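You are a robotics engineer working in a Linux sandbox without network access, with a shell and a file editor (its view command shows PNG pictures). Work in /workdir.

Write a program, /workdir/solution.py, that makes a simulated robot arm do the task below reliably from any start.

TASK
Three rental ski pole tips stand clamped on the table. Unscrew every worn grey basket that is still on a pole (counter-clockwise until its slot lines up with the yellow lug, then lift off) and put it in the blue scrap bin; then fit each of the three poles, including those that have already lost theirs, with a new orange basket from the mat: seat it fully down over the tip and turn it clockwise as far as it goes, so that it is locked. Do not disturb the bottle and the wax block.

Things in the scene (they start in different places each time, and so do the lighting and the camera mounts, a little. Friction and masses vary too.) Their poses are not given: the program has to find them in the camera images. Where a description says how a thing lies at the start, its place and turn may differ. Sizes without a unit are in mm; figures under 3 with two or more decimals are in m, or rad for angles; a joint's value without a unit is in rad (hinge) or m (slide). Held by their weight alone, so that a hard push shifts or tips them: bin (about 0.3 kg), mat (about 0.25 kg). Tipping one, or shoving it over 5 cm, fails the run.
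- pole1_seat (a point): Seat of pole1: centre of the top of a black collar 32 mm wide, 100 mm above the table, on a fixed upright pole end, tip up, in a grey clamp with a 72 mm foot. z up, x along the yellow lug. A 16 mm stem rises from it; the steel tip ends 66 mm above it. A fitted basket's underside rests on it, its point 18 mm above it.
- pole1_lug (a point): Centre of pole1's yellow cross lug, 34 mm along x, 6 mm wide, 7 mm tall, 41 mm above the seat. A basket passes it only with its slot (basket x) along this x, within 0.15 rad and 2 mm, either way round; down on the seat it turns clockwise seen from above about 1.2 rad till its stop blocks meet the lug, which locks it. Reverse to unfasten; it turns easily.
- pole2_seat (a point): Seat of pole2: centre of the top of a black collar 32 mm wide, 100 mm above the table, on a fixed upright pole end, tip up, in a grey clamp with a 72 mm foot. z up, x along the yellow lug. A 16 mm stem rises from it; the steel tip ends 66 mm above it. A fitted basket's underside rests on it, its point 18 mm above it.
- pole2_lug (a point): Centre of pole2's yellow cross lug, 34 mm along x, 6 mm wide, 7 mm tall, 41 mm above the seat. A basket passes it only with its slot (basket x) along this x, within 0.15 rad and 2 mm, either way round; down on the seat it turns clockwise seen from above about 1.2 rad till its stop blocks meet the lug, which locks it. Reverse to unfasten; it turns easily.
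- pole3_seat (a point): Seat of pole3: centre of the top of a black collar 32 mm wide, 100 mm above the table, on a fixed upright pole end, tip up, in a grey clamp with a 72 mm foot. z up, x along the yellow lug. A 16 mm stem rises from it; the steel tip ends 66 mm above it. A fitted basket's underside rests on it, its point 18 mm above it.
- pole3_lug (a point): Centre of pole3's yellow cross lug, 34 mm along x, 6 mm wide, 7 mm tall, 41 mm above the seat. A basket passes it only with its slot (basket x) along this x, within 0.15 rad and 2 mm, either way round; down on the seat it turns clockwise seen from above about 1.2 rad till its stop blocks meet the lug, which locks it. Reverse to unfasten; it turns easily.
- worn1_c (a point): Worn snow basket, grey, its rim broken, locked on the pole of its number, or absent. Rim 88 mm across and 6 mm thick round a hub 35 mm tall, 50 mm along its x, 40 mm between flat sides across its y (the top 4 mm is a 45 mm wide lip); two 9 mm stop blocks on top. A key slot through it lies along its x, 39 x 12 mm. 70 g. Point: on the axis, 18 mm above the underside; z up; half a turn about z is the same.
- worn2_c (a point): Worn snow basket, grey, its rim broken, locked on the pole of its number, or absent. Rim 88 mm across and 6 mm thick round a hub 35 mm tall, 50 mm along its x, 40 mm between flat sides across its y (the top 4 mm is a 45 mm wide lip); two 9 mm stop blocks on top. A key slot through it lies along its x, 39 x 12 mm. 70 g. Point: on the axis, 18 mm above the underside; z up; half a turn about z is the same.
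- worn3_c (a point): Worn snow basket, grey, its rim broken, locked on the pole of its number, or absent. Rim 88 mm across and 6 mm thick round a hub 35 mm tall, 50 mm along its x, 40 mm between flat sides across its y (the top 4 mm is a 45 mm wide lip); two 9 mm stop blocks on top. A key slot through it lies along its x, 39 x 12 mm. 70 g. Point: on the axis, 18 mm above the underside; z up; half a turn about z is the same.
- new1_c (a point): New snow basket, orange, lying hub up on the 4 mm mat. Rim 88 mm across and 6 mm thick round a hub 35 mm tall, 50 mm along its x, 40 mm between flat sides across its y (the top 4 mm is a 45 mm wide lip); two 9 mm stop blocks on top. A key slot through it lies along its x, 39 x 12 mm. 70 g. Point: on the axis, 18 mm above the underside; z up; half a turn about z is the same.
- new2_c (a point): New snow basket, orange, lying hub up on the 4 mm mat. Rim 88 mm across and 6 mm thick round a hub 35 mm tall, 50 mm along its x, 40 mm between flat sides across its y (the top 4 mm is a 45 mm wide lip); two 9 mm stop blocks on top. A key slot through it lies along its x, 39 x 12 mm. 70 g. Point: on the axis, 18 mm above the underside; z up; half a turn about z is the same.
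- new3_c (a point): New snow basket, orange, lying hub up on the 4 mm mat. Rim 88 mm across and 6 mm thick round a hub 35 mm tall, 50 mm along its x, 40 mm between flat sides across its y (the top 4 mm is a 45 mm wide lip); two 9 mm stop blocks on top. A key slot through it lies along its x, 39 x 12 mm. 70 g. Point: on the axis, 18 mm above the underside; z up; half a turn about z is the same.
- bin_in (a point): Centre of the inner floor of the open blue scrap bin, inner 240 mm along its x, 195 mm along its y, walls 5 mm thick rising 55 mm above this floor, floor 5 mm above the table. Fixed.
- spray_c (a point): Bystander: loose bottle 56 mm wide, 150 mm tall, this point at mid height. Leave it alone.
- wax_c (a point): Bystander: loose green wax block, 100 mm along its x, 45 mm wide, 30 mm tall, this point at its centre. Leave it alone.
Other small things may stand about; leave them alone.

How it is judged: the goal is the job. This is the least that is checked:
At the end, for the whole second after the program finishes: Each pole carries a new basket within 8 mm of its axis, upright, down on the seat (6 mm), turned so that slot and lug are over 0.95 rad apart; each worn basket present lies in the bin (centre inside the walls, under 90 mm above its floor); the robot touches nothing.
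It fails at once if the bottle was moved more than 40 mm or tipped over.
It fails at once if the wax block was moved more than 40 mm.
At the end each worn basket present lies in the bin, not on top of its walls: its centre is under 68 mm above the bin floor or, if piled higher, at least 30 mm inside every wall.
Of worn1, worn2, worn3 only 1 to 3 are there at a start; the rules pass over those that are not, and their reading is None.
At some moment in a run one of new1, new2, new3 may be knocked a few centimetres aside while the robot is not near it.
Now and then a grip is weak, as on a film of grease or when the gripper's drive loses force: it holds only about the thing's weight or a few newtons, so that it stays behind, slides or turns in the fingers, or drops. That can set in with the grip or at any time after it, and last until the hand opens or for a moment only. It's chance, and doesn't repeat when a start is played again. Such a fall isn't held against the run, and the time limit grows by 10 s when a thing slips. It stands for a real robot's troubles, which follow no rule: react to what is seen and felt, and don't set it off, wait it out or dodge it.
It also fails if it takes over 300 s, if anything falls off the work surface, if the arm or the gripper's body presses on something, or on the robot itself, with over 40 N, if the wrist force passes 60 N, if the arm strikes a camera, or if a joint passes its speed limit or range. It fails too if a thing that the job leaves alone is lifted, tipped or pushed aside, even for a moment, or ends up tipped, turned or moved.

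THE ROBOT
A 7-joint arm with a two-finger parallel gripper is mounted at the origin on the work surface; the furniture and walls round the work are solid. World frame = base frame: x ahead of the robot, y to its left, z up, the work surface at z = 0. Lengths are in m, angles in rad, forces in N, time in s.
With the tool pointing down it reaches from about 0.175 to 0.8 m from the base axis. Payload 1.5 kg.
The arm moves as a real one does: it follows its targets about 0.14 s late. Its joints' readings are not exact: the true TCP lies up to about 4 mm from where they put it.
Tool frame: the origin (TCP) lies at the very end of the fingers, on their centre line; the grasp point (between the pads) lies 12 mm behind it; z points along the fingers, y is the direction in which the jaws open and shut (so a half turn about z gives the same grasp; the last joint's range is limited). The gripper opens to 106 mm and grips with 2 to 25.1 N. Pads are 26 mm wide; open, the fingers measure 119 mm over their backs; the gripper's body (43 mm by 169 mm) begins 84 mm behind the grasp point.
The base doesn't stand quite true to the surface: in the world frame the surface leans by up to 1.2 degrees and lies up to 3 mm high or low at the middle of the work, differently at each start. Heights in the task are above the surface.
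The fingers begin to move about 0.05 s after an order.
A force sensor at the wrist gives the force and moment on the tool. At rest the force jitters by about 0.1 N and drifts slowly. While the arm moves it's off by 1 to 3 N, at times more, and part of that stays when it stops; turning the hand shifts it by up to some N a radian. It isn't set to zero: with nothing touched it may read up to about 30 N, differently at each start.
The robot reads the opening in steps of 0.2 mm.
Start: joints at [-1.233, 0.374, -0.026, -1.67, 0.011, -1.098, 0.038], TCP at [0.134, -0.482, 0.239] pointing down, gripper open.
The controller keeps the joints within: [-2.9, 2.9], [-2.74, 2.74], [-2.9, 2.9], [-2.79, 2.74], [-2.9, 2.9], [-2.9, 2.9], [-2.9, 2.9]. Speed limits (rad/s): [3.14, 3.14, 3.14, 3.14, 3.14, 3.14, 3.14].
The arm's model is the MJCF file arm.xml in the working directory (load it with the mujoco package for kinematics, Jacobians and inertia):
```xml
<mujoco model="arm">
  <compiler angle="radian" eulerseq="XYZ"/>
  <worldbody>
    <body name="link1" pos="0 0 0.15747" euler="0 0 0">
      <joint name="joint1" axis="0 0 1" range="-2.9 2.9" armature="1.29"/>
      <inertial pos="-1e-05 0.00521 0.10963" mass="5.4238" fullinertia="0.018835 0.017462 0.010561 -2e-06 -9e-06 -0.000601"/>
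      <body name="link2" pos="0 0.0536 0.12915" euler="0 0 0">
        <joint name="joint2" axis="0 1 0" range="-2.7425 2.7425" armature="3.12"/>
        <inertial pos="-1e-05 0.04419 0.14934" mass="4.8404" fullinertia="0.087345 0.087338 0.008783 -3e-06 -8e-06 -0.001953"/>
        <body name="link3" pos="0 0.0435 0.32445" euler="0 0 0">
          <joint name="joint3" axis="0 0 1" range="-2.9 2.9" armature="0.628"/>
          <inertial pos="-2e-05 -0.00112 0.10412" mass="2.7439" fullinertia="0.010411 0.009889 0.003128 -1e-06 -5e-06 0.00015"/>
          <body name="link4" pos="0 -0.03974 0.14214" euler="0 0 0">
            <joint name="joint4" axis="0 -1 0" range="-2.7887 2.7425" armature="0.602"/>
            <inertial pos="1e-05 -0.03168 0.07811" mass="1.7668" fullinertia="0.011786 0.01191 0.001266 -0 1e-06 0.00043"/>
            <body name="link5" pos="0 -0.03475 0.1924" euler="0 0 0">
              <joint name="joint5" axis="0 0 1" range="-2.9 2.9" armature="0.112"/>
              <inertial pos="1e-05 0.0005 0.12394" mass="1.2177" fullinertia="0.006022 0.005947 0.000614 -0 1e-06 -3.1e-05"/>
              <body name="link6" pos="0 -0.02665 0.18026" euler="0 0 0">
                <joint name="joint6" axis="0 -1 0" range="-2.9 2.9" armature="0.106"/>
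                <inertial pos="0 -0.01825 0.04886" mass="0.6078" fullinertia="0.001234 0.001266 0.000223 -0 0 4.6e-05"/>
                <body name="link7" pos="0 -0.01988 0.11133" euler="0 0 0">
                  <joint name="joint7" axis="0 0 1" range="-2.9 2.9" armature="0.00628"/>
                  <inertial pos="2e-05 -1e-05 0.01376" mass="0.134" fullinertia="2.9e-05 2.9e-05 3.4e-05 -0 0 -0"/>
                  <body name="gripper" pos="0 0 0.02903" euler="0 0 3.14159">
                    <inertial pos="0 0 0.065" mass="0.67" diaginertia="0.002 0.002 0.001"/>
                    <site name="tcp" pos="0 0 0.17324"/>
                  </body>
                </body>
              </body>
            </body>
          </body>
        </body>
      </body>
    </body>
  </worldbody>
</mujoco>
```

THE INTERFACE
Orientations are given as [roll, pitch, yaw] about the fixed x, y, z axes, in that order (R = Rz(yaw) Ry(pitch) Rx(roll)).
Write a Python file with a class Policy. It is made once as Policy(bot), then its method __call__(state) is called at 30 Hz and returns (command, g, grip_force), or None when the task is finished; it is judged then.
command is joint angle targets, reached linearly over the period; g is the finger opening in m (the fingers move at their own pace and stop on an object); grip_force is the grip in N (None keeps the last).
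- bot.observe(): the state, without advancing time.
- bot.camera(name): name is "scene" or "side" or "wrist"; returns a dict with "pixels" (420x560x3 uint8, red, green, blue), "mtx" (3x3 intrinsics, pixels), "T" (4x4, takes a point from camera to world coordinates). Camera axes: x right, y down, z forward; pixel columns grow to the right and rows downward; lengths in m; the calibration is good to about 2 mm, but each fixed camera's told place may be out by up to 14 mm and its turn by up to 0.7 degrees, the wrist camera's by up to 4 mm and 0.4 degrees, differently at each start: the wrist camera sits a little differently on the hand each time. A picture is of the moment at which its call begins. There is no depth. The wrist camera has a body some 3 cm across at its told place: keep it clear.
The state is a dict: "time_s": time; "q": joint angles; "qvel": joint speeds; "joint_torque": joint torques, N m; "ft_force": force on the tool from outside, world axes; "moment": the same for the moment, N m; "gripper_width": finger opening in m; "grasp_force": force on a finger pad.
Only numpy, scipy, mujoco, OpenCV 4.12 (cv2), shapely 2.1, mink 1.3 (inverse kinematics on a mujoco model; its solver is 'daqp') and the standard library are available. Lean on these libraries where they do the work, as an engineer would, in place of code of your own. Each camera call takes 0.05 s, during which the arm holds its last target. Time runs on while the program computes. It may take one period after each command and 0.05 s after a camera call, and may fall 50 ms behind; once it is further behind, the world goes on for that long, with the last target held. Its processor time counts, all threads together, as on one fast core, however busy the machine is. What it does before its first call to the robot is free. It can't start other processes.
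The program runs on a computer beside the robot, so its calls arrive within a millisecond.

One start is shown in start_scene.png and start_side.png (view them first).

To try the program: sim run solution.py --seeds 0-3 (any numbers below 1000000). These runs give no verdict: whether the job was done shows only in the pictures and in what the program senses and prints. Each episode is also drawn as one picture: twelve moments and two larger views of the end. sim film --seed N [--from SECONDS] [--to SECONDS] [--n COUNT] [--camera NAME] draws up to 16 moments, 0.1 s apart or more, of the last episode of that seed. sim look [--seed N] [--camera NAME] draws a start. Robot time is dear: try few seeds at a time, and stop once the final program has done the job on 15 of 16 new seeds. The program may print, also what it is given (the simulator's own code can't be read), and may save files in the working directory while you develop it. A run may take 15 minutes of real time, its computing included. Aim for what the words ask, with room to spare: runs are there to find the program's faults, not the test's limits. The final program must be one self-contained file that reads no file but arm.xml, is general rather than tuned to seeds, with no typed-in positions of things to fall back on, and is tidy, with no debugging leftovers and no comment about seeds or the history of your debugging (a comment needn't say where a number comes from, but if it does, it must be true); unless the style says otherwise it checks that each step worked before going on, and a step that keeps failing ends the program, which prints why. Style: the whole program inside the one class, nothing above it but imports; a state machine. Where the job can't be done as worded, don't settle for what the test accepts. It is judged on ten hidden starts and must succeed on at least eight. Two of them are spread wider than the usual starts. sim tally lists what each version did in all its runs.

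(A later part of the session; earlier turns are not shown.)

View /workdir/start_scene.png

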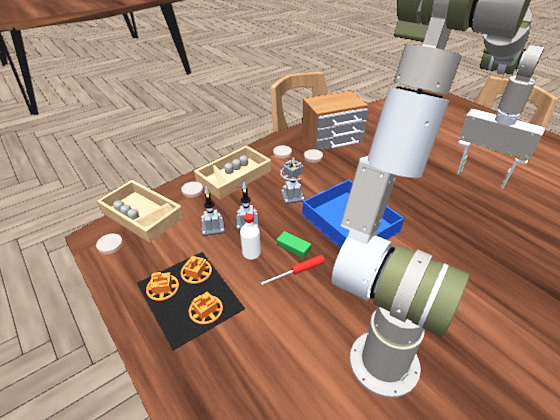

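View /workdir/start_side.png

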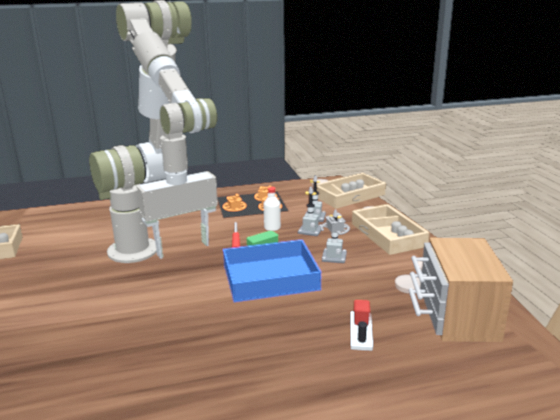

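```bash
cd /workdir; cat > solution.py <<'E'
from collections import Counter, deque
from itertools import product
from types import SimpleNamespace

import cv2
import mink
import mujoco
import numpy as np
import shapely
from scipy.optimize import least_squares
from scipy.spatial.transform import Rotation


class Policy:
    """Replaces the baskets of three ski poles, guided by the wrist camera and the force sensor.

    A state machine: each state_* method is a generator that yields once per control period and
    returns the next state (None ends the program).

    Poses are 4x4 matrices with z up. The hand's frame lies at the TCP, x towards the camera and
    the jaws along y; a basket's at the centre of its underside; a pole's at its seat.
    """

    RATE = 30
    GRIP = 25.0
    WIDE, AJAR = 0.106, 0.072       # finger openings: for looking, for passing round a hub
    GRIP_HEIGHT = 0.015             # of the fingertips above a held basket's underside
    SEAT, LUG_TOP, TIP = 0.100, 0.0445, 0.066
    LOCK_TURN = 1.2
    LOCKED = 1.04                   # least angle between slot and lug that is accepted as locked
    BIN_SIZE, BIN_TOP = (0.250, 0.205), 0.060
    TRAVEL = 0.220                  # hand height at which a held basket clears everything
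    WRIST_RANGE = 2.5               # of the hand's yaw about the arm's bearing
    GOOD_FIT = 0.5                  # share of a model's outline that a picture has to confirm
    MAX_TRIES = 5
    TIME_LIMIT = 290.0
    CELL, MAP_ORIGIN, MAP_SIZE = 0.002, np.array([-0.1, -0.9]), (520, 900)

    def __init__(self, bot):
        self.bot = bot
        self.model = mujoco.MjModel.from_xml_path("arm.xml")
        self.arm = mink.Configuration(self.model)
        self.reach_task = mink.FrameTask("tcp", "site", 1.0, 1.0, lm_damping=1e-3)
        self.elbow_task = mink.PostureTask(self.model, cost=0.05 * np.eye(7)[2])
        self.elbow_task.set_target(np.zeros(7))
        self.flip = np.diag([1.0, -1.0, -1.0, 1.0])
        self.lug_edges, self.basket_edges = self.make_lug_edges(), self.make_basket_edges()

        self.now = bot.observe()
        self.q = np.array(self.now["q"])
        self.hand = self.hand_at(self.q)
        self.opening = self.WIDE
        self.wrenches = deque(maxlen=6)
        self.wrench_zero = np.zeros(6)
        self.mount_fix = np.eye(4)      # true wrist camera in the frame of the told one
        self.lens = (np.linalg.inv(self.hand) @ bot.camera("wrist")["T"])[:3, 3]

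        self.first_sweep = []
        self.poles, self.stock, self.binned = [], [], []
        self.bin = self.bottle = self.wax = None
        self.pole = None                # the pole being worked on
        self.basket = None              # the basket being handled
        self.hold = np.eye(4)           # frame by which it is gripped, in the hand's frame
        self.held_width = 0.0
        self.tries = Counter()
        self.steps = self.state_survey()

    def __call__(self, state):
        self.now = state
        self.wrenches.append(np.r_[state["ft_force"], state["moment"]])
        while True:
            try:
                next(self.steps)
                return self.q, self.opening, self.GRIP
            except StopIteration as finished:
                if finished.value is None:
                    return None
                self.steps = finished.value()

    # ------------------------------------------------------------------ states

    def state_survey(self):
        """Find everything roughly from high above."""
        shots = self.first_sweep = yield from self.sweep()
        lugs = self.spots(shots, self.yellow, self.SEAT + self.LUG_TOP, 0.02, 0.02)
        self.poles = [self.new_pole(xy) for xy in lugs[:6]]
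        self.stock = self.spots(shots, self.orange, 0.02, 0.04, 0.25)[:3]
        self.bin = self.patch(shots, self.blue, self.BIN_TOP, np.prod(self.BIN_SIZE))
        self.wax = self.patch(shots, self.green, 0.03, 0.1 * 0.045)
        self.bottle = next(iter(self.spots(shots, self.red, 0.15, 0.014, 0.3)), None)
        if len(self.poles) < 3 or self.bin is None:
            return self.retry("the poles and the bin were not all seen", self.state_survey)
        return self.state_measure

    def state_measure(self):
        """Measure the poles closely, and with them how the camera sits on the hand."""
        found = []
        for pole in self.poles:
            if len(found) < 3 and (yield from self.view_pole(pole, calibrate=not found)):
                found.append(pole)
        if len(found) < 3:
            return self.retry("fewer than three poles were recognised", self.state_survey)
        self.poles = found
        self.adjust_poles()
        for pole in found:
            self.read_pole(pole, pole.views[0].shot)
        return self.state_choose

    def state_choose(self):
        """Pick the next job: all worn baskets come off before any new one goes on."""
        yield
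        if self.now["time_s"] > self.TIME_LIMIT:
            return self.give_up("out of time")
        for status, state in (("unknown", self.state_inspect), ("worn", self.state_unscrew),
                              ("loose", self.state_regrip), ("bare", self.state_pick)):
            poles = [pole for pole in self.poles if pole.status == status]
            if poles:
                # The poles beside the mat stay bare longest, which leaves the hand room there.
                self.pole = max(poles, key=lambda pole: min(
                    (np.linalg.norm(pole.seat[:2, 3] - xy) for xy in self.stock), default=0.0))
                return state
        print("Done: three new baskets locked, %d worn in the bin." % len(self.binned))
        return None

    def state_inspect(self):
        """Look at what the current pole carries."""
        shot = yield from self.look_down(self.pole.seat[:2, 3])
        self.read_pole(self.pole, shot)
        if self.pole.status == "unknown":
            return self.retry("cannot tell what is on a pole", self.state_choose)
        return self.state_choose

    def state_unscrew(self):
        """Grip the worn basket, turn its slot to the lug and lift it off."""
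        pole, self.basket = self.pole, self.pole.basket
        pole.status = "unknown"
        if not (yield from self.grasp(self.square_on_pole(pole, +0.5))):
            return self.retry("could not grip a worn basket", self.state_choose)
        seat, here = self.coords(pole.seat), self.held_coords()
        if here[2] < seat[2] + 0.01:
            turn = (seat[5] - here[5] + 0.5) % np.pi - 0.5
            yield from self.move(np.r_[seat[:2], here[2], 0, 0, here[5] + turn], spin=0.9,
                                 stop=lambda: self.load()[5] < -0.3)
            yield from self.settle()
        if not (yield from self.lift_off_pole()):
            return self.retry("a worn basket did not come off", self.state_choose)
        pole.status = "bare"
        return self.state_discard

    def state_discard(self):
        """Carry the worn basket to the bin, set it down and see that it lies there."""
        goal = self.bin_place()
        if not (yield from self.carry(goal)):
            return self.dropped("worn")
        yield from self.set_down(0.010)
        shot = yield from self.look_down(goal[:2])
        for xy in self.spots([shot], self.grey, 0.025, 0.035, 0.2, self.binned):
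            if self.in_bin(xy):
                self.binned.append(xy)
                return self.state_choose
        return self.dropped("worn")

    def state_find_worn(self):
        """Find a fallen worn basket as something grey that was not there at first; pick it up."""
        yield from self.release()
        shots = yield from self.sweep()
        for shot, before in zip(shots, self.first_sweep):
            shot.clear &= ~cv2.dilate(self.grey(before).view(np.uint8), np.ones((3, 3))).view(bool)
        for xy in self.spots(shots, self.grey, 0.025, 0.035, 0.1, self.binned)[:3]:
            if self.in_bin(xy):
                self.binned.append(xy)
                return self.state_choose
            shot = yield from self.look_down(xy)
            basket = self.find_lying(shot, xy, "worn")
            if basket is not None:
                if (yield from self.pick_up(basket)):
                    return self.state_discard
                return self.retry("could not pick up a fallen worn basket", self.state_find_worn)
        for pole in self.poles:
            self.read_pole(pole, (yield from self.look_down(pole.seat[:2, 3])))
        if sum(pole.status == "worn" for pole in self.poles) + len(self.binned) >= self.worn_count():
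            return self.state_choose
        return self.retry("a fallen worn basket was not found", self.state_find_worn)

    def state_find_new(self):
        """Find again all the new baskets that are not on a pole."""
        yield from self.release()
        shots = yield from self.sweep()
        self.stock = self.spots(shots, self.orange, 0.02, 0.04, 0.2)
        bare = [pole for pole in self.poles if pole.status == "bare"]
        if len(self.stock) < len(bare):
            for pole in bare:
                pole.status = "unknown"
        return self.state_choose

    def state_pick(self):
        """Look afresh at the new baskets, which may have been knocked, and pick one up."""
        if not self.stock:
            return self.retry("no new basket was found", self.state_find_new)
        rough = min(self.stock, key=lambda xy: min(
            np.linalg.norm(xy - pole.seat[:2, 3]) for pole in self.poles))
        shot = yield from self.look_down(rough)
        seen = [xy for xy in self.spots([shot], self.orange, 0.02, 0.04, 0.25)
                if np.linalg.norm(xy - rough) < 0.2]
        if not seen:
            return self.retry("a new basket is not where it was", self.state_find_new)
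        xy = min(seen, key=lambda xy: np.linalg.norm(xy - rough))
        self.stock = [other for other in self.stock if other is not rough]
        basket = self.find_lying(shot, xy, "new")
        if basket is None:
            return self.retry("a new basket was not recognised", self.state_find_new)
        if (yield from self.pick_up(basket)):
            return self.state_insert if self.upright(basket.pose) else self.state_turn_over
        self.stock.append(xy)
        return self.retry("could not pick up a new basket", self.state_choose)

    def state_insert(self):
        """Carry the new basket to the pole, see how it sits in the hand and lower it to the seat."""
        seat = self.coords(self.pole.seat)
        seat[5] = self.nearest_yaw(seat[5] + self.basket.quarter - 0.6, seat) + 0.6

        def above(height):
            return seat + [0, 0, height, 0, 0, 0]

        if not (yield from self.carry(above(self.TRAVEL - self.GRIP_HEIGHT - seat[2]))):
            return self.dropped("new")
        yield from self.settle()
        if not self.measure_hold():
            return self.retry("a new basket has shifted in the hand", self.state_put_back)
        yield from self.move(above(self.TIP + 0.005), speed=0.08, stop=self.slipped)
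        yield from self.settle()
        blocked = self.slipped()
        for height, speed in ((self.LUG_TOP + 0.004, 0.03), (self.LUG_TOP - 0.005, 0.015),
                              (0.008, 0.04), (-0.007, 0.012)):
            blocked = blocked or (yield from self.creep(
                above(height), speed, lambda: self.load()[2] > 7 or self.slipped()))
        if self.slipped():
            self.pole.status = "unknown"
            yield from self.release()
            return self.retry("a new basket slipped over the pole", self.state_after_slip)
        if self.held_coords()[2] < seat[2] + 0.008:
            return self.state_lock
        if (yield from self.lift_off_pole()):
            return self.retry("a new basket did not pass the lug", self.state_insert)
        self.pole.status = "unknown"
        return self.retry("a new basket stuck on the pole", self.state_after_slip)

    def state_after_slip(self):
        """See whether a lost new basket has stayed on the pole or has to be searched for."""
        self.read_pole(self.pole, (yield from self.look_down(self.pole.seat[:2, 3])))
        return self.state_find_new if self.pole.status == "bare" else self.state_choose

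    def state_lock(self):
        """Turn the seated basket clockwise until the stop is felt, and let go."""
        yield from self.settle()
        here, seat = self.held_coords(), self.coords(self.pole.seat)
        turned = (seat[5] + self.basket.quarter - here[5] + 0.5) % np.pi - 0.5

        def at_stop():
            return self.load()[5] > 0.22

        goal = np.r_[seat[:2], here[2], 0, 0, here[5] + turned]
        for angle, spin in ((max(turned, self.LOCK_TURN - 0.2), 0.7), (self.LOCK_TURN + 0.15, 0.2)):
            if (yield from self.creep(goal - [0, 0, 0, 0, 0, angle], 0.01, at_stop, spin)):
                break
        yield from self.release()
        self.pole.status = "unknown"
        return self.state_choose

    def state_regrip(self):
        """Take hold again of a new basket that is on its pole but not locked."""
        pole, self.basket = self.pole, self.pole.basket
        pole.status = "unknown"
        if (yield from self.grasp(self.square_on_pole(pole, -0.3))):
            if self.basket.pose[2, 3] < pole.seat[2, 3] + 0.006:
                return self.retry("a new basket is seated but not locked", self.state_lock)
            if (yield from self.lift_off_pole()):
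                pole.status = "bare"
                return self.retry("a new basket is not down on its seat", self.state_insert)
        return self.retry("could not grip a loose basket again", self.state_after_slip)

    def state_put_back(self):
        """Set a badly held new basket down where it came from, to be gripped afresh."""
        goal = self.coords(self.basket.pose)
        goal[2:] = self.TRAVEL - self.GRIP_HEIGHT, 0, 0, self.basket.grip_yaw
        if not (yield from self.carry(goal)):
            return self.dropped("new")
        yield from self.set_down(self.basket.pose[2, 3])
        self.stock.append(goal[:2])
        return self.state_choose

    def state_turn_over(self):
        yield
        return self.give_up("a new basket lies overturned")

    def retry(self, why, state):
        """Go on with the given state, unless the same thing keeps going wrong at this pole."""
        key = why, id(self.pole)
        self.tries[key] += 1
        if self.tries[key] >= self.MAX_TRIES or self.now["time_s"] > self.TIME_LIMIT:
            return self.give_up(why)
        print("%.0f s: %s; trying again." % (self.now["time_s"], why))
        return state

    def dropped(self, kind):
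        return self.retry("a %s basket was dropped" % kind,
                          self.state_find_worn if kind == "worn" else self.state_find_new)

    @staticmethod
    def give_up(why):
        print("Giving up: %s." % why)

    # ------------------------------------------------------------------ handling

    def grasp(self, frame, width=0.045):
        """Close the fingers on the current basket at a grip frame; on failure, withdraw."""
        goal = self.coords(frame @ self.shift(z=self.GRIP_HEIGHT))
        self.hold, self.opening = np.eye(4), self.AJAR
        yield from self.move(np.r_[goal[:2], self.TRAVEL, goal[3:]])
        return (yield from self.close_in(frame, width))

    def close_in(self, frame, width):
        """The last stretch of a grasp, along the fingers."""
        self.tare()
        near = self.coords(frame @ self.shift(z=self.GRIP_HEIGHT + 0.035))
        goal = self.coords(frame @ self.shift(z=self.GRIP_HEIGHT))
        if not ((yield from self.move(near, speed=0.15, stop=self.bumped))
                or (yield from self.move(goal, speed=0.06, stop=self.bumped))):
            yield from self.settle()
            self.opening = 0.0
            yield from self.wait(0.6)
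            self.held_width = self.now["gripper_width"]
            if abs(self.held_width - width) < 0.003 or (
                    not self.upright(self.basket.pose) and self.held_width > 0.02):
                self.hold = self.shift(z=-self.GRIP_HEIGHT)
                self.basket.grip_yaw = goal[5]
                self.tare()
                return True
        yield from self.release()
        return False

    def pick_up(self, basket):
        """Lift a basket from the table, after a second look from close above it."""
        self.basket = basket
        choice = self.choose_grip(basket)
        if choice is None:
            return False
        self.opening = choice.opening
        over = self.coords(basket.pose @ choice.frame @ self.shift(z=0.09))
        yield from self.move(np.r_[over[:2], self.TRAVEL, over[3:]])
        self.tare()
        if not (yield from self.move(over, speed=0.2, stop=self.bumped)):
            yield from self.settle()
            shot = self.snap()
            again = self.find_basket(shot, [basket.pose], 25, basket.kind, 0.1)
            if again is not None:
                basket.pose, basket.quarter = again.pose, choice.quarter
                if not (yield from self.close_in(basket.pose @ choice.frame, choice.width)):
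                    return False
                here = self.held_coords()
                yield from self.move(here + [0, 0, 0.05, 0, 0, 0], speed=0.1, stop=self.slipped)
                if not self.slipped():
                    yield from self.move(
                        np.r_[here[:2], self.TRAVEL - self.GRIP_HEIGHT, 0, 0, here[5]],
                        speed=0.2, stop=self.slipped)
                if not self.slipped():
                    return True
        yield from self.release()
        return False

    def lift_off_pole(self):
        """Raise the held basket clear of the tip, rocking it if it catches; on failure, let go."""
        for rock in (0.0, 0.08, -0.16):
            here = self.held_coords()
            if rock:
                here += [0, 0, -0.001, 0, 0, rock]
                yield from self.move(here)
            here[2] = self.TRAVEL - self.GRIP_HEIGHT

            def caught():
                return self.load()[2] < -9 or self.slipped()

            start = self.held_coords() + [0, 0, 0.01, 0, 0, 0]
            if not ((yield from self.creep(start, 0.02, caught, linger=0))
                    or (yield from self.move(here, speed=0.07, stop=caught))):
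                return True
            if self.slipped():
                break
        yield from self.release()
        return False

    def carry(self, goal):
        """Take the held basket to the goal, passing beside rather than over standing things."""
        start = self.held_coords()
        bow = min((np.r_[side * (goal - start)[1::-1] * [-1, 1], 0, 0, 0, 0]
                   for side in np.linspace(-0.4, 0.4, 17)),
                  key=lambda bow: self.path_cost(start, goal, bow))
        return not (yield from self.move(goal, speed=0.25, stop=self.slipped, bow=bow))

    def set_down(self, height):
        """Lower the held basket until it touches or reaches the given height, and let go."""
        goal = self.held_coords()
        yield from self.settle()
        goal[2] = height + 0.05
        if not (yield from self.move(goal, speed=0.15, stop=self.bumped)):
            goal[2] = height
            yield from self.creep(goal, 0.04, lambda: self.load()[2] > 4, linger=0.1)
        yield from self.release()

    def release(self):
        """Open the fingers and rise to travel height."""
        self.opening = min(self.WIDE, max(self.AJAR, self.now["gripper_width"] + 0.015))
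        self.hold = np.eye(4)
        yield from self.wait(0.45)
        here = self.held_coords()
        yield from self.move(np.r_[here[:2], max(here[2], self.TRAVEL), 0, 0, here[5]], speed=0.2)
        self.opening = self.WIDE

    def slipped(self):
        return abs(self.now["gripper_width"] - self.held_width) > 0.008

    def bumped(self):
        return np.linalg.norm(self.load()[:3]) > 8

    def tare(self):
        self.wrench_zero = np.mean(self.wrenches, axis=0)

    def load(self):
        """Force and moment on the hand since the last tare."""
        return (self.wrenches[-1] + self.wrenches[-2]) / 2 - self.wrench_zero

    # ------------------------------------------------------------------ planning

    def square_on_pole(self, pole, lead):
        """Upright grip frame for the basket on a pole, with wrist range left for the turn."""
        grip = self.coords(pole.basket.pose)
        grip[3:] = 0, 0, self.nearest_yaw(grip[5] + lead, grip) - lead
        return self.frame(grip)

    def choose_grip(self, basket):
        """The best grip that leaves the hand room: across the hub's sides, its ends, or the rim."""
        options = []
        if self.upright(basket.pose):
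            for k in range(4):
                options.append(SimpleNamespace(
                    frame=self.shift(yaw=k * np.pi / 2), quarter=k % 2 * np.pi / 2,
                    opening=self.AJAR, width=0.050 if k % 2 else 0.045))
        best, best_merit = None, -np.inf
        for option in options:
            hand = basket.pose @ option.frame @ self.shift(z=self.GRIP_HEIGHT)
            room = self.room(hand, option.opening)
            twist = abs(self.coords(hand)[5] - self.bearing(hand[:2, 3]))
            merit = min(room, 0.015) - 0.003 * option.quarter - 0.001 * twist
            if room > 0.001 and twist < self.WRIST_RANGE and merit > best_merit:
                best, best_merit = option, merit
        return best

    def bin_place(self):
        """Coordinates over the emptiest of three places in the bin, the hand turned for room."""
        corners = np.array(self.bin.exterior.coords)[:4]
        sides = sorted((corners[1] - corners[0], corners[2] - corners[1]), key=np.linalg.norm)
        across, along = (side / np.linalg.norm(side) for side in sides)
        places = [corners.mean(axis=0) + a * along + b * across
                  for a, b in ((0.0, 0.036), (0.052, -0.036), (-0.052, -0.036))]
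        xy = max(places, key=lambda xy: min(
            [0.085] + [np.linalg.norm(xy - other) for other in self.binned]))
        yaw = max(self.bearing(xy) + np.array([0, 0.5, -0.5, 1, -1, 1.5, -1.5]), key=lambda yaw: min(
            0.02, self.room(self.shift(*xy, 0.025, yaw), self.AJAR)))
        return np.r_[xy, self.TRAVEL - self.GRIP_HEIGHT, 0, 0, yaw]

    def in_bin(self, xy):
        return self.bin.buffer(-0.03).contains(shapely.Point(xy))

    def obstacles(self):
        """Footprint and top height of everything that stands on the table."""
        things = [(self.bin.exterior, self.BIN_TOP)]
        if self.wax is not None:
            things.append((self.wax, 0.03))
        if self.bottle is not None:
            things += [(shapely.Point(self.bottle).buffer(radius), top)
                       for radius, top in ((0.030, 0.12), (0.018, 0.15))]
        for pole in self.poles:
            tiers = [(0.045, 0.008), (0.032, 0.06), (0.017, self.SEAT + self.TIP)]
            if pole.status != "bare":
                tiers += [(0.044, self.SEAT + 0.006), (0.034, self.SEAT + 0.044)]
            things += [(shapely.Point(pole.seat[:2, 3]).buffer(radius), top) for radius, top in tiers]
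        return things

    def room(self, hand, opening):
        """Least sideways gap between the hand and the things tall enough to meet it."""
        parts = self.finger_boxes(opening) + [
            ((-0.022, -0.085, 0.094), (0.022, 0.085, 0.17)), (self.lens - 0.02, self.lens + 0.02)]
        gap, things = np.inf, self.obstacles()
        for low, high in parts:
            corners = self.apply(hand, self.corners(low, high))
            outline = shapely.multipoints(corners[:, :2]).convex_hull
            gap = min([gap] + [outline.distance(shape) for shape, top in things
                               if top + 0.004 > corners[:, 2].min()])
        return gap

    def path_cost(self, start, goal, bow):
        u = np.linspace(0, 1, 25)[:, None]
        path = (start + u * (goal - start) + np.sin(np.pi * u) * bow)[:, :2]
        reach = np.linalg.norm(path, axis=1)
        cost = np.linalg.norm(bow) + 5 * np.sum(np.maximum(0, np.maximum(0.3 - reach, reach - 0.7)))
        hazards = [(pole.seat[:2, 3], 1.0) for pole in self.poles if pole is not self.pole]
        if self.bottle is not None:
            hazards.append((self.bottle, 2.0))
        if self.wax is not None:
            hazards.append((np.array(self.wax.centroid.coords[0]), 0.3))
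        for xy, weight in hazards:
            cost += weight * np.sum(np.maximum(0, 0.1 - np.linalg.norm(path - xy, axis=1)))
        return cost

    # ------------------------------------------------------------------ motion

    def move(self, goal, speed=0.35, spin=1.2, stop=None, bow=0.0):
        """Take the held frame smoothly to the goal coordinates; True if stop() cut it short."""
        start = self.held_coords()
        span = goal - start
        seconds = 0.25 + max(np.linalg.norm(span[:3]) / speed, np.linalg.norm(span[3:]) / spin)
        for u in np.linspace(0, 1, int(seconds * self.RATE) + 1)[1:]:
            u = u ** 3 * (10 - 15 * u + 6 * u ** 2)
            self.command(start + u * span + np.sin(np.pi * u) * bow)
            yield
            if stop and stop():
                yield from self.halt(start, span, u, bow)
                return True
        return False

    def creep(self, goal, speed, stop, spin=0.5, linger=0.1):
        """Like move, but at a steady pace, for feeling a contact."""
        start = self.held_coords()
        span = goal - start
        ticks = 1 + self.RATE * max(np.linalg.norm(span[:3]) / speed, np.linalg.norm(span[3:]) / spin)
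        for tick in range(1, int(ticks + linger * self.RATE) + 2):
            u = min(1.0, tick / ticks)
            self.command(start + u * span)
            yield
            if stop():
                yield from self.halt(start, span, u, 0.0)
                return True
        return False

    def halt(self, start, span, u, bow):
        """Take the target back along its path to where the lagging arm has got to."""
        reached = self.coords(self.hand_at(self.now["q"]) @ self.hold)
        path = [start + v * span + np.sin(np.pi * v) * bow for v in np.linspace(0, u, 400)]
        back = min(path, key=lambda point: np.linalg.norm((point - reached) * [1, 1, 1, .1, .1, .1]))
        if np.linalg.norm(back[:3] - path[-1][:3]) < 0.015 or self.bumped():
            self.command(back)
        yield from self.wait(0.2)

    def wait(self, seconds):
        for _ in range(round(seconds * self.RATE)):
            yield

    def settle(self):
        yield from self.wait(0.4)
        self.tare()

    def command(self, coords):
        self.hand = self.frame(coords) @ np.linalg.inv(self.hold)
        self.reach_task.set_target(mink.SE3.from_matrix(self.hand @ self.flip))
        self.arm.update(self.q)
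        for _ in range(3):
            step = mink.solve_ik(self.arm, [self.reach_task, self.elbow_task], 1.0, "daqp", 1e-6)
            self.arm.integrate_inplace(step, 1.0)
        step = self.arm.q - self.q
        self.q = self.q + step / max(1.0, np.abs(step).max() * self.RATE / 2.6)

    def hand_at(self, q):
        self.arm.update(np.asarray(q))
        return self.arm.get_transform_frame_to_world("tcp", "site").as_matrix() @ self.flip

    def held_coords(self):
        return self.coords(self.hand @ self.hold)

    # ------------------------------------------------------------------ looking

    def snap(self):
        """A wrist picture; 'clear' marks the pixels that the fingers do not cover."""
        now, picture = self.bot.observe(), self.bot.camera("wrist")
        shot = SimpleNamespace(
            rgb=picture["pixels"].astype(np.float32), mtx=picture["mtx"], told=picture["T"],
            hsv=cv2.cvtColor(picture["pixels"], cv2.COLOR_RGB2HSV), hand=self.hand_at(now["q"]))
        fingers = [(np.subtract(low, 0.003), np.add(high, 0.003))
                   for low, high in self.finger_boxes(now["gripper_width"])]
        shot.clear = ~self.silhouettes(shot, [self.apply(shot.hand, self.corners(*box)) for box in fingers])
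        return shot

    def sweep(self):
        """Overlapping pictures of the whole work area."""
        shots = []
        bearings = np.linspace(-0.9, 0.9, 7)
        for bearing in bearings if self.hand[1, 3] < 0 else bearings[::-1]:
            yield from self.move(np.r_[0.57 * np.cos(bearing), 0.57 * np.sin(bearing), 0.42, 0, 0, bearing],
                                 speed=0.4)
            yield from self.wait(0.3)
            shot = self.snap()
            shot.bearing = bearing
            shots.append(shot)
        return sorted(shots, key=lambda shot: shot.bearing)

    def look_down(self, xy):
        """A picture from straight above a point."""
        yaw = self.bearing(xy)
        if np.linalg.norm(xy) < 0.3:
            yaw += np.pi / 2
        offset = self.apply(self.shift(yaw=yaw), self.lens)[:2]
        self.opening = self.WIDE
        yield from self.move(np.r_[xy - offset, self.TRAVEL, 0, 0, yaw])
        yield from self.settle()
        return self.snap()

    def new_pole(self, xy):
        return SimpleNamespace(seat=self.shift(*xy, self.SEAT), views=[], status="unknown",
                               basket=None, had_worn=False)

    def worn_count(self):
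        return sum(pole.had_worn for pole in self.poles)

    def view_pole(self, pole, calibrate):
        """Collect the lug's edges from above and from a slant; False if there is no lug."""
        shot = yield from self.look_down(pole.seat[:2, 3])
        if not self.find_lug(pole, shot, np.arange(0, np.pi, 0.1), 40):
            return False
        seat = self.coords(pole.seat)
        for twist in (0.0, 1.4, -1.4) if calibrate else (0.0,):
            yield from self.move(np.r_[seat[:2], self.TRAVEL - 0.02, 0, 0, self.bearing(seat) + twist])
            yield from self.settle()
            if not self.find_lug(pole, self.snap(), [seat[5]], 24):
                return False
        return True

    def find_lug(self, pole, shot, yaws, reach):
        """Fit the lug's top face in one picture and keep the edges found."""
        top = self.apply(pole.seat, [0, 0, self.LUG_TOP])
        rows, cols = np.nonzero(self.yellow(shot))
        near = np.linalg.norm(np.c_[cols, rows] - self.project(shot, top), axis=1) < reach + 35
        if near.sum() < 40:
            return False
        colours = shot.rgb[rows[near], cols[near]]
        colour = np.median(colours[colours[:, 1] >= np.median(colours[:, 1])], axis=0)
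        image = np.minimum(np.linalg.norm(shot.rgb - colour, axis=2), 90)[..., None]
        guesses = [self.shift(*pole.seat[:3, 3], yaw) for yaw in yaws]
        fit = self.find(shot, image, self.lug_outline, guesses, reach, [.02, .02, .003, 1e-4, 1e-4, .2])
        if fit.support < 0.7:
            return False
        if not pole.views:
            pole.seat = self.shift(*fit.pose[:3, 3], self.coords(fit.pose)[5])
        pole.views.append(fit)
        return True

    def adjust_poles(self):
        """Solve jointly for the poles' poses and the error of the camera's mount."""
        mount_spread = np.repeat([0.003, 0.001], 3)

        def residuals(x):
            self.mount_fix = self.nudge(np.eye(4), x[:6])
            misses = [x[:6] / mount_spread]
            for pole, seat in zip(self.poles, x[6:].reshape(-1, 4)):
                pole.seat = self.shift(*seat)
                misses += [self.edge_misses(view, pole.seat) for view in pole.views]
            return np.concatenate(misses)

        start = np.concatenate([np.zeros(6)] + [self.coords(pole.seat)[[0, 1, 2, 5]] for pole in self.poles])
        residuals(least_squares(residuals, start, loss="soft_l1", x_scale=0.001).x)

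    def read_pole(self, pole, shot):
        """Set a pole's status from a picture taken straight above it."""
        seat = self.coords(pole.seat)
        ring = self.apply(pole.seat, self.circle(0.021, 0.035))
        kind = "new" if self.share(shot, self.orange(shot), ring) > 0.4 else "worn"
        pole.basket = None
        for heights in ((0.0,), (0.015, 0.03, self.LUG_TOP)):
            guesses = [self.shift(*seat[:2], seat[2] + height, yaw)
                       for height in heights for yaw in np.arange(0, np.pi, 0.1)]
            pole.basket = pole.basket or self.find_basket(shot, guesses, 12, kind, 0.05)
        if pole.basket is None:
            collar = self.apply(pole.seat, self.circle(0.0135, 0.0))
            bare = kind == "worn" and self.share(shot, shot.hsv[..., 2] < 140, collar) > 0.6
            pole.status = "bare" if bare else "unknown"
        elif kind == "worn":
            pole.status = "worn"
            pole.had_worn |= pole.views[0].shot is shot
        else:
            basket = self.coords(pole.basket.pose)
            turned = (seat[5] - basket[5] + 0.5) % np.pi - 0.5
            locked = basket[2] < seat[2] + 0.006 and self.LOCKED < turned < np.pi / 2
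            pole.status = "locked" if locked else "loose"

    def find_lying(self, shot, xy, kind):
        """The pose of a basket that lies near a point of the table."""
        guesses = [self.shift(*xy, 0.002, yaw) for yaw in np.arange(0, np.pi, 0.1)]
        return self.find_basket(shot, guesses, 24, kind, 0.1)

    def measure_hold(self):
        """See how the basket sits between the fingers; False if it is not fit to be inserted."""
        shot = self.snap()
        nominal = shot.hand @ self.shift(z=-self.GRIP_HEIGHT, yaw=-self.basket.quarter)
        guesses = [nominal @ self.frame([0, 0, drop, 0, 0, 0]) for drop in (0.0, -0.007, -0.014)]
        basket = self.find_basket(shot, guesses, 16, "new", 0.05)
        if basket is None:
            return False
        hold = np.linalg.inv(shot.hand) @ basket.pose @ self.shift(yaw=self.basket.quarter)
        if hold[2, 2] < np.cos(0.3) or hold[2, 3] < -0.032 or np.linalg.norm(hold[:2, 3]) > 0.012:
            return False
        self.hold = hold
        return True

    def find_basket(self, shot, guesses, reach, kind, tilt):
        """Fit the basket model near the guessed poses; None if the picture does not bear it out."""
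        fit = self.find(shot, shot.rgb, self.basket_outline, guesses, reach, [.02, .02, .01, tilt, tilt, .3])
        mask = self.orange(shot) if kind == "new" else self.grey(shot)
        rim = self.apply(fit.pose, self.circle(0.041, 0.003))
        if fit.support < self.GOOD_FIT or self.share(shot, mask, rim) < 0.5:
            return None
        return SimpleNamespace(pose=fit.pose, kind=kind, quarter=0.0, grip_yaw=0.0)

    # ------------------------------------------------------------------ colours and maps

    @staticmethod
    def in_range(shot, low, high):
        return cv2.inRange(shot.hsv, low, high) > 0

    def warm(self, shot):
        return self.in_range(shot, (13, 90, 100), (36, 255, 255)) & (shot.rgb[..., 1] - shot.rgb[..., 2] > 62)

    def yellow(self, shot):
        """Warm-coloured blobs that are yellow as a whole, unlike a basket with a bright highlight."""
        warm = self.warm(shot)
        _, labels = cv2.connectedComponents(warm.view(np.uint8))
        area = np.maximum(np.bincount(labels.ravel()), 1)
        hue = np.bincount(labels.ravel(), shot.hsv[..., 0].ravel()) / area
        return warm & ((hue > 20.5) & (area < 500))[labels]

    def orange(self, shot):
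        return (self.warm(shot) & ~self.yellow(shot)) | self.in_range(shot, (9, 175, 70), (20, 255, 255))

    def grey(self, shot):
        return self.in_range(shot, (0, 0, 90), (180, 40, 255))

    def blue(self, shot):
        return self.in_range(shot, (98, 115, 45), (122, 255, 255))

    def green(self, shot):
        return self.in_range(shot, (52, 60, 60), (82, 255, 255))

    def red(self, shot):
        return self.in_range(shot, (0, 130, 110), (5, 255, 255)) | self.in_range(
            shot, (174, 130, 110), (180, 255, 255))

    def plan_view(self, shots, colour, height):
        """Map of the level at a height: the share of the views in which each cell has the colour."""
        hits, views = np.zeros((2, *self.MAP_SIZE[::-1]), np.float32)
        cell_to_world = np.array([[self.CELL, 0, self.MAP_ORIGIN[0]], [0, self.CELL, self.MAP_ORIGIN[1]],
                                  [0, 0, height], [0, 0, 1]])
        for shot in shots:
            fitted = [self.apply(pole.seat, np.vstack([self.circle(0.047, 0), self.circle(0.035, 0.044)]))
                      for pole in self.poles if pole.status in ("worn", "loose", "locked")]
            clear = shot.clear & ~self.silhouettes(shot, fitted)
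            warp = shot.mtx @ np.linalg.inv(self.camera(shot))[:3] @ cell_to_world
            for total, mask in ((hits, colour(shot) & clear), (views, clear)):
                total += cv2.warpPerspective(mask.astype(np.float32), warp, self.MAP_SIZE,
                                             flags=cv2.INTER_LINEAR | cv2.WARP_INVERSE_MAP)
        return hits / np.maximum(views, min(2, len(shots)))

    def spots(self, shots, colour, height, radius, least, known=()):
        """Centres of the round patches of a colour, the densest first, leaving out known ones."""
        plan = self.plan_view(shots, colour, height)
        cells = round(radius / self.CELL)
        for xy in known:
            cv2.circle(plan, np.rint((xy - self.MAP_ORIGIN) / self.CELL).astype(int), cells + 7, 0, -1)
        disc = cv2.getStructuringElement(cv2.MORPH_ELLIPSE, (2 * cells + 1,) * 2).astype(np.float32)
        found = []
        for _ in range(8):
            _, density, _, cell = cv2.minMaxLoc(cv2.filter2D(plan, -1, disc / disc.sum()))
            if density < least:
                break
            found.append(self.MAP_ORIGIN + self.CELL * np.array(cell))
            cv2.circle(plan, cell, cells + 7, 0, -1)
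        return found

    def patch(self, shots, colour, height, area):
        """The rectangle round that patch of a colour which is nearest to the given area."""
        plan = (self.plan_view(shots, colour, height) > 0.7).view(np.uint8)
        contours, _ = cv2.findContours(plan, cv2.RETR_EXTERNAL, cv2.CHAIN_APPROX_SIMPLE)
        boxes = [shapely.Polygon(self.MAP_ORIGIN + self.CELL * cv2.boxPoints(cv2.minAreaRect(contour)))
                 for contour in contours]
        return min((box for box in boxes if 0.6 < box.area / area < 1.5),
                   key=lambda box: abs(box.area - area), default=None)

    def share(self, shot, mask, points):
        """Share of the world points, fingers aside, that fall on a mask."""
        pixels = self.project(shot, points)[None]
        clear = self.sample(shot.clear.astype(np.float32), pixels).ravel()
        return self.sample(mask.astype(np.float32), pixels).ravel() @ clear / max(clear.sum(), 1.0)

    def silhouettes(self, shot, solids):
        """Mask of convex solids, each given by world points."""
        mask = np.zeros(shot.rgb.shape[:2], np.uint8)
        for points in solids:
            if self.apply(np.linalg.inv(self.camera(shot)), points)[:, 2].min() > 0.01:
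                hull = cv2.convexHull(np.rint(self.project(shot, points)).astype(np.int32))
                cv2.fillConvexPoly(mask, hull, 1)
        return mask > 0

    # ------------------------------------------------------------------ fitting models to edges

    def find(self, shot, image, outline, guesses, reach, spread):
        """Slide each guess's outline over the picture by up to 'reach' pixels; refine the best."""
        gradient = (cv2.Sobel(image, -1, 1, 0) + 1j * cv2.Sobel(image, -1, 0, 1)).reshape(image.shape) / 8
        field = (gradient ** 2).sum(axis=2) / ((np.abs(gradient) ** 2).sum(axis=2) + 12.0 ** 2)
        field = cv2.GaussianBlur(np.dstack([field.real, field.imag]).astype(np.float32), (0, 0), 1.3)
        slides = np.array(list(product(np.arange(-reach, reach + 1, 2.0), repeat=2)))
        ranked = []
        for pose in guesses:
            _, pixels, normals = self.view_of(shot, outline, pose)
            if len(pixels) >= 12:
                direction = (normals @ [1, 1j]) ** 2
                scores = self.sample(field, slides[:, None] + pixels).reshape(len(slides), -1) @ np.c_[
                    direction.real, direction.imag].ravel() / len(pixels)
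                ranked.append((scores.max(), pose, slides[scores.argmax()]))
        fits = [SimpleNamespace(pose=guesses[0], support=0.0)]
        for _, pose, slide in sorted(ranked, key=lambda entry: -entry[0])[:3]:
            eye, moved = self.camera(shot), pose.copy()
            ray = eye[:3, :3] @ np.linalg.solve(shot.mtx, np.r_[self.project(shot, pose[:3, 3]) + slide, 1])
            moved[:3, 3] = eye[:3, 3] + ray * (pose[2, 3] - eye[2, 3]) / ray[2]
            fits.append(self.refine(shot, image, outline, moved, np.array(spread)))
        return max(fits, key=lambda fit: fit.support)

    def refine(self, shot, image, outline, start, spread):
        """Pull a model onto the nearest edges; 'spread' is how far each freedom is likely to be off."""
        step = np.zeros(6)
        for reach in (4.0, 3.0, 2.0, 2.0):
            points, pixels, normals = self.view_of(shot, outline, self.nudge(start, step))
            if len(points) < 12:
                return SimpleNamespace(pose=start, support=0.0)
            offsets, strengths = self.nearest_edges(image, pixels, normals, reach)
            found = strengths > 8
            fit = SimpleNamespace(shot=shot, points=points[found], normals=normals[found],
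                                  pixels=(pixels + offsets[:, None] * normals)[found])
            step = least_squares(
                lambda x: np.r_[self.edge_misses(fit, self.nudge(start, x)), x / spread],
                step, loss="cauchy", f_scale=reach / 3, x_scale=spread, max_nfev=8).x
        fit.pose = self.nudge(start, step)
        fit.support = np.sum(np.abs(self.edge_misses(fit, fit.pose)) < 1.0) / len(points)
        return fit

    def nearest_edges(self, image, pixels, normals, reach):
        """Along each normal, the offset and the strength of the most likely edge."""
        along = np.arange(-reach - 2, reach + 2.1, 0.5)
        profile = self.sample(image, pixels[:, None] + along[:, None] * normals[:, None])
        slope = np.linalg.norm(profile[:, 2:] - profile[:, :-2], axis=2)
        along = along[1:-1]
        is_peak = (slope[:, 2:-2] >= slope[:, 1:-3]) & (slope[:, 2:-2] >= slope[:, 3:-1])
        merit = is_peak * np.sqrt(slope[:, 2:-2]) * np.exp(-0.5 * (along[2:-2] / reach) ** 2)
        window = merit.argmax(axis=1)[:, None] + np.arange(5)
        weights = np.take_along_axis(slope, window, axis=1)
        strengths = weights[:, 2] * is_peak.any(axis=1)
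        weights = np.maximum(weights - weights[:, 2:3] / 2, 1e-9)
        return (weights * along[window]).sum(axis=1) / weights.sum(axis=1), strengths

    def edge_misses(self, fit, pose):
        return np.sum((self.project(fit.shot, self.apply(pose, fit.points)) - fit.pixels) * fit.normals, axis=1)

    def view_of(self, shot, outline, pose):
        """A model's visible edge points, with their pixels and their normals in the picture."""
        points, tangents = outline(self.apply(np.linalg.inv(pose), self.camera(shot)[:3, 3]))
        pixels = self.project(shot, self.apply(pose, points))
        ahead = self.project(shot, self.apply(pose, points + 0.001 * tangents)) - pixels
        normals = ahead[:, ::-1] * [1, -1] / (np.linalg.norm(ahead, axis=1, keepdims=True) + 1e-9)
        clear = self.sample(shot.clear.view(np.uint8), pixels[None]).ravel() > 0
        return points[clear], pixels[clear], normals[clear]

    def make_lug_edges(self):
        """Points and tangents round the two ends of the lug's top face."""
        return self.edge_points([[(s * 9.5, y, 44.5), (s * 16, y, 44.5)] for s in (1, -1) for y in (3, -3)]
                                + [[(s * 17, -2, 44.5), (s * 17, 2, 44.5)] for s in (1, -1)], 1.2)

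    def lug_outline(self, eye):
        points, tangents = self.lug_edges
        seen = np.ones(len(points), bool)
        for height in np.linspace(self.LUG_TOP + 0.001, self.TIP, 8):
            radius = np.interp(height, [self.LUG_TOP, self.TIP], [0.009, 0.003])
            crossing = points + (eye - points) * (height - self.LUG_TOP) / (eye[2] - self.LUG_TOP)
            seen &= np.linalg.norm(crossing[:, :2], axis=1) > radius
        return points[seen], tangents[seen]

    def make_basket_edges(self):
        """Points and tangents of the hub's outline, the key slot and the four wide spokes."""
        quadrant = [[(0, 22.3, 34.5), (24, 22.3, 34.5)], [(24.8, 0, 34.5), (24.8, 21, 34.5)],
                    [(0, 20, 0), (24, 20, 0)], [(25, 0, 0), (25, 19, 0)],
                    [(27, 5, 3), (37, 5, 3)], [(5, 23, 3), (5, 37, 3)]]
        for z in (0, 35):
            quadrant += [[(0, 10, z), (7, 10, z)], [(7.2, 6, z), (7.2, 10, z)],
                         [(8, 6, z), (19, 6, z)], [(19.5, 0, z), (19.5, 5, z)]]
        return self.edge_points([np.multiply(line, (sx, sy, 1)) for line in quadrant
                                 for sx in (1, -1) for sy in (1, -1)], 3.5)

    def basket_outline(self, eye):
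        points, tangents = self.basket_edges
        ring = self.circle(0.041, 0.003)
        around = np.cross([0, 0, 1], ring) / 0.041
        flank = np.cross(around, ring - eye)
        flank *= 0.003 / np.linalg.norm(flank, axis=1, keepdims=True)
        points = np.vstack([points, ring + flank, ring - flank])
        tangents = np.vstack([tangents, around, around])
        seen = ~self.behind(points, eye, (-0.0243, -0.0195, 0.001), (0.0243, 0.0195, 0.034))
        for box in (((-0.0243, -0.0218, 0.031), (0.0243, 0.0218, 0.034)),
                    ((-0.0195, 0.011, 0.035), (0.0025, 0.0195, 0.044)),
                    ((-0.0025, -0.0195, 0.035), (0.0195, -0.011, 0.044))):
            seen &= ~self.behind(points, eye, *box)
        return points[seen], tangents[seen]

    @staticmethod
    def edge_points(lines, pitch):
        """Evenly spaced points (m) and their tangents along lines given in mm."""
        points, tangents = [], []
        for start, end in np.array(lines, float):
            length = np.linalg.norm(end - start)
            count = max(1, round(length / pitch))
            points += [start + (end - start) * (k + 0.5) / count for k in range(count)]
            tangents += [(end - start) / length] * count
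        return np.array(points) / 1000, np.array(tangents)

    # ------------------------------------------------------------------ geometry

    def camera(self, shot):
        return shot.told @ self.mount_fix

    def project(self, shot, points):
        eye = self.camera(shot)
        rays = (points - eye[:3, 3]) @ eye[:3, :3] @ shot.mtx.T
        return rays[..., :2] / rays[..., 2:]

    @staticmethod
    def sample(image, pixels):
        values = cv2.remap(image, pixels.astype(np.float32), None, cv2.INTER_LINEAR)
        return values.reshape(*pixels.shape[:2], -1)

    @staticmethod
    def behind(points, eye, low, high):
        """Which points a box hides from the eye."""
        ends = (np.array([low, high])[:, None] - points) / (eye - points + 1e-12)
        return np.maximum(ends.min(axis=0).max(axis=1), 0) < ends.max(axis=0).min(axis=1)

    @staticmethod
    def finger_boxes(opening):
        """Boxes round both fingers in the hand's frame, each thin at the tip and thick at the root."""
        return [((-0.013, side * opening / 2, low), (0.013, side * (opening / 2 + thickness), high))
                if side > 0 else
                ((-0.013, side * (opening / 2 + thickness), low), (0.013, side * opening / 2, high))
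                for side in (1, -1) for thickness, low, high in ((0.009, 0.0, 0.04), (0.016, 0.04, 0.096))]

    @staticmethod
    def corners(low, high):
        return np.array(list(product(*zip(low, high))))

    @staticmethod
    def circle(radius, z):
        angles = np.linspace(0, 2 * np.pi, 48, endpoint=False)
        return np.c_[radius * np.cos(angles), radius * np.sin(angles), np.full(48, z)]

    @staticmethod
    def apply(pose, points):
        return np.asarray(points) @ pose[:3, :3].T + pose[:3, 3]

    @staticmethod
    def shift(x=0.0, y=0.0, z=0.0, yaw=0.0):
        cos, sin = np.cos(yaw), np.sin(yaw)
        return np.array([[cos, -sin, 0, x], [sin, cos, 0, y], [0, 0, 1, z], [0, 0, 0, 1]])

    @staticmethod
    def nudge(pose, step):
        """A pose moved along and turned about the outer axes, through its own origin."""
        moved = pose.copy()
        moved[:3, 3] += step[:3]
        moved[:3, :3] = cv2.Rodrigues(np.array(step[3:], float))[0] @ pose[:3, :3]
        return moved

    def frame(self, coords):
        """The pose with coordinates x, y, z, tilt about x, tilt about y, yaw."""
        return self.nudge(self.shift(yaw=coords[5]), np.r_[coords[:5], 0])

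    def coords(self, pose):
        """Inverse of frame; the yaw is kept within a half turn of the arm's bearing."""
        tilt = Rotation.align_vectors([pose[:3, 2]], [[0, 0, 1]])[0]
        x_axis = tilt.inv().apply(pose[:3, 0])
        bearing = self.bearing(pose[:2, 3])
        yaw = (np.arctan2(x_axis[1], x_axis[0]) - bearing + np.pi) % (2 * np.pi) - np.pi + bearing
        return np.r_[pose[:3, 3], tilt.as_rotvec()[:2], yaw]

    @staticmethod
    def bearing(xy):
        return np.arctan2(xy[1], xy[0])

    def nearest_yaw(self, yaw, xy):
        """The yaw, give or take half turns, that twists the wrist least."""
        return yaw - np.pi * np.round((yaw - self.bearing(xy)) / np.pi)

    @staticmethod
    def upright(pose):
        return pose[2, 2] > np.cos(0.6)
E
cat > dev/hook.py <<'E'

import pickle, time, os
np.set_printoptions(precision=4,suppress=True,linewidth=200)
_P=Policy
class Policy(_P):
    V=1
    def __init__(s,bot):
        s._shots=[];s._fits=[];s._log=[];s._last=None
        super().__init__(bot)
        s._tag='%d'%abs(int(bot.camera('scene')['T'][0,3]*1e6))
    def p(s,*a):
        if s.V: print('  %.1f'%s.now['time_s'],*a)
    def snap(s):
        sh=super().snap(); sh.t=s.now['time_s']; sh.state=s.steps.__name__; sh.i=len(s._shots); s._shots.append(sh); return sh
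    def find(s,shot,image,outline,guesses,reach,spread):
        t=time.process_time()
        f=super().find(shot,image,outline,guesses,reach,spread)
        s._fits.append((shot.i,outline.__name__,f.pose,f.support,s.mount_fix.copy()))
        if s.V>1: s.p('fit',shot.i,outline.__name__,s.coords(f.pose),'sup %.2f'%f.support,'cpu %.2f'%(time.process_time()-t))
        return f
    def adjust_poles(s):
        super().adjust_poles(); s.p('mount',s.mount_fix[:3,3],'poles',*[s.coords(p.seat)[[0,1,2,5]] for p in s.poles]); s.p('bottle',s.bottle,'bin %.4f'%s.bin.area,np.array(s.bin.centroid.coords[0]),'wax',s.wax is not None,'stock',*s.stock)
    def read_pole(s,pole,shot):
        super().read_pole(pole,shot)
        d=None if pole.basket is None else s.coords(pole.basket.pose)-s.coords(pole.seat)
        if d is not None: d[5]=(-d[5]+.5)%np.pi-.5; d[:3]*=1000
        s.p('read',pole.status,d if d is None else d.round(2),'sup %.2f'%s._fits[-1][3])
    def measure_hold(s):
        r=super().measure_hold(); h=s.hold; s.p('hold',r,(h[:3,3]*1000).round(1),cv2.Rodrigues(h[:3,:3].copy())[0].ravel().round(3),'sup %.2f'%s._fits[-1][3]); return r
    def __call__(s,st):
        try: r=super().__call__(st)
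        except Exception:
            s.dump(); raise
        n=s.steps.__name__
        if n!=s._last and s.V>1: s.p('STATE',n)
        s._last=n
        s._log.append((st['time_s'],n,s.held_coords(),s.hand_at(st['q'])[:3,3]-s.hand[:3,3],s.wrenches[-1]-s.wrench_zero,st['gripper_width'],st['grasp_force']))
        if r is None: s.dump()
        return r
    def dump(s):
        shots=[dict(vars(x),rgb=x.rgb.astype(np.uint8),hsv=None) for x in s._shots]
        pickle.dump((shots,s._fits,s._log),open(f'data/run_{s._tag}.pkl','wb')); print('  saved',s._tag)
E
cat > dev/go.sh <<'E'
#!/bin/bash
# usage: go.sh seeds [verbosity] [extra]
cd /workdir; cat solution.py dev/hook.py $3 | sed "s/^    V=1/    V=${2:-1}/" > dev/dbg.py; sim run dev/dbg.py --seeds $1
E
chmod +x dev/go.sh; dev/go.sh 2 2
```

```text
seed 2: ran (106.82 s, 1.85 s of it while the program computed)
  peaks (forces smoothed over 0.04 s; joint_speed as a share of its limit): {'wrist_N': 9.88, 'joint_speed': 0.76}
  printed:
      0.1 STATE state_survey
      7.5 STATE state_measure
      9.6 fit 7 lug_outline [0.5577 0.2038 0.0984 0.     0.     2.7516] sup 1.00 cpu 0.07
      10.5 fit 8 lug_outline [0.5563 0.2041 0.0982 0.     0.     2.7526] sup 1.00 cpu 0.02
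      12.3 fit 9 lug_outline [ 0.5626  0.2022  0.0984  0.     -0.      2.7506] sup 1.00 cpu 0.02
      15.3 fit 10 lug_outline [ 0.5571  0.2109  0.098  -0.      0.      2.7508] sup 1.00 cpu 0.02
      16.8 fit 11 lug_outline [ 0.6342 -0.0651  0.095  -0.     -0.      0.3945] sup 1.00 cpu 0.09
      17.7 fit 12 lug_outline [ 0.6331 -0.0643  0.0953 -0.      0.      0.3949] sup 1.00 cpu 0.02
      18.9 fit 13 lug_outline [ 0.5009 -0.117   0.0921 -0.      0.      0.1364] sup 1.00 cpu 0.09
      19.8 fit 14 lug_outline [ 0.4994 -0.1159  0.092  -0.      0.      0.137 ] sup 1.00 cpu 0.02
      19.8 mount [-0.0014 -0.004  -0.0008] poles [0.5606 0.2069 0.1008 2.7546] [ 0.6384 -0.0639  0.0986  0.3969] [ 0.5053 -0.1164  0.0968  0.1401]
      19.8 bottle [0.438 0.074] bin 0.0529 [0.3465 0.2458] wax True stock [ 0.474 -0.354] [ 0.388 -0.28 ] [ 0.502 -0.26 ]
      19.8 fit 7 basket_outline [ 0.5658  0.211   0.0888  0.0411 -0.1127  2.7501] sup 0.32 cpu 0.11
      19.8 fit 7 basket_outline [ 0.5642  0.2131  0.112   0.0911 -0.0518  1.1888] sup 0.26 cpu 0.18
      19.8 read bare None sup 0.26
      19.8 fit 11 basket_outline [ 0.6391 -0.0634  0.0839 -0.0689 -0.0312  0.3894] sup 0.25 cpu 0.11
      19.8 fit 11 basket_outline [ 0.6404 -0.0677  0.1094 -0.0453 -0.0051  1.9632] sup 0.22 cpu 0.18
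      19.8 read bare None sup 0.22
      19.8 fit 13 basket_outline [ 0.5054 -0.116   0.0974  0.0114 -0.0006  2.1996] sup 0.76 cpu 0.10
      19.8 read worn [ 0.12  0.39  0.6   0.01 -0.    1.08] sup 0.76
      19.8 STATE state_choose
      20.5 STATE state_unscrew
      27.9 STATE state_discard
      35.3 STATE state_choose
      35.4 STATE state_pick
      37.5 fit 16 basket_outline [ 0.5047 -0.2576  0.0016  0.0201 -0.0031  2.5953] sup 0.92 cpu 0.16
      39.4 fit 17 basket_outline [ 0.5049 -0.2575  0.0011  0.0232  0.0023  2.5909] sup 0.94 cpu 0.05
    44 s: could not pick up a new basket; trying again.
      44.1 STATE state_choose
      44.1 STATE state_pick
      45.0 fit 18 basket_outline [ 0.5049 -0.2573  0.0019  0.0223 -0.0031  2.6569] sup 0.93 cpu 0.16
      46.9 fit 19 basket_outline [ 0.5052 -0.2571  0.0011  0.0219  0.003   2.6551] sup 0.93 cpu 0.04
      51.0 STATE state_insert
      53.5 fit 20 basket_outline [ 0.5609  0.2064  0.2045  0.001   0.0037 -0.3912] sup 0.88 cpu 0.09
      53.5 hold True [ -0.1   0.1 -15.4] [-0.     0.004 -0.003] sup 0.88
      58.1 STATE state_lock
      62.4 STATE state_choose
      62.4 STATE state_inspect
      64.6 fit 21 basket_outline [0.5612 0.2073 0.1031 0.0139 0.0002 1.6596] sup 0.93 cpu 0.10
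      64.6 read locked [0.51 0.41 2.34 0.01 0.   1.1 ] sup 0.93
      64.6 STATE state_choose
      64.7 STATE state_pick
      66.6 fit 22 basket_outline [ 0.3549 -0.2371  0.0019  0.0253 -0.0002  1.704 ] sup 0.93 cpu 0.20
      69.0 fit 23 basket_outline [ 0.3543 -0.2372  0.0007  0.0239 -0.0026  1.7009] sup 0.94 cpu 0.04
      73.1 STATE state_insert
      75.3 fit 24 basket_outline [ 0.6383 -0.0641  0.2043  0.0031  0.0055  0.3926] sup 0.94 cpu 0.07
      75.3 hold True [  0.2   0.2 -15.1] [ 0.004  0.003 -0.004] sup 0.94
      80.1 STATE state_lock
      84.4 STATE state_choose
      84.4 STATE state_inspect
      85.6 fit 25 basket_outline [ 0.6384 -0.0635  0.0997  0.0189 -0.003   2.4492] sup 0.95 cpu 0.12
      85.6 read locked [ 0.    0.46  1.1   0.02 -0.    1.09] sup 0.95
      85.6 STATE state_choose
      85.7 STATE state_pick
      87.2 fit 26 basket_outline [ 0.476  -0.3546  0.0023  0.0214 -0.0072  2.0132] sup 0.87 cpu 0.18
      89.3 fit 27 basket_outline [ 0.4762 -0.3548  0.0003  0.0241  0.0006  2.0138] sup 0.95 cpu 0.05
      93.4 STATE state_insert
      95.1 fit 28 basket_outline [ 0.5053 -0.1168  0.2048  0.0019  0.0015  0.1355] sup 0.95 cpu 0.07
      95.1 hold True [  0.    0.1 -15.8] [ 0.003  0.002 -0.004] sup 0.95
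      99.8 STATE state_lock
      104.1 STATE state_choose
      104.1 STATE state_inspect
      105.4 fit 29 basket_outline [ 0.5045 -0.116   0.0983  0.0192 -0.0036  2.1921] sup 0.96 cpu 0.10
      105.4 read locked [-0.75  0.35  1.5   0.02 -0.    1.09] sup 0.96
      105.4 STATE state_choose
    Done: three new baskets locked, 1 worn in the bin.
      saved 223941
seed 2 drawn, picture: /workdir/pics/film_8_2.png
1 run
```

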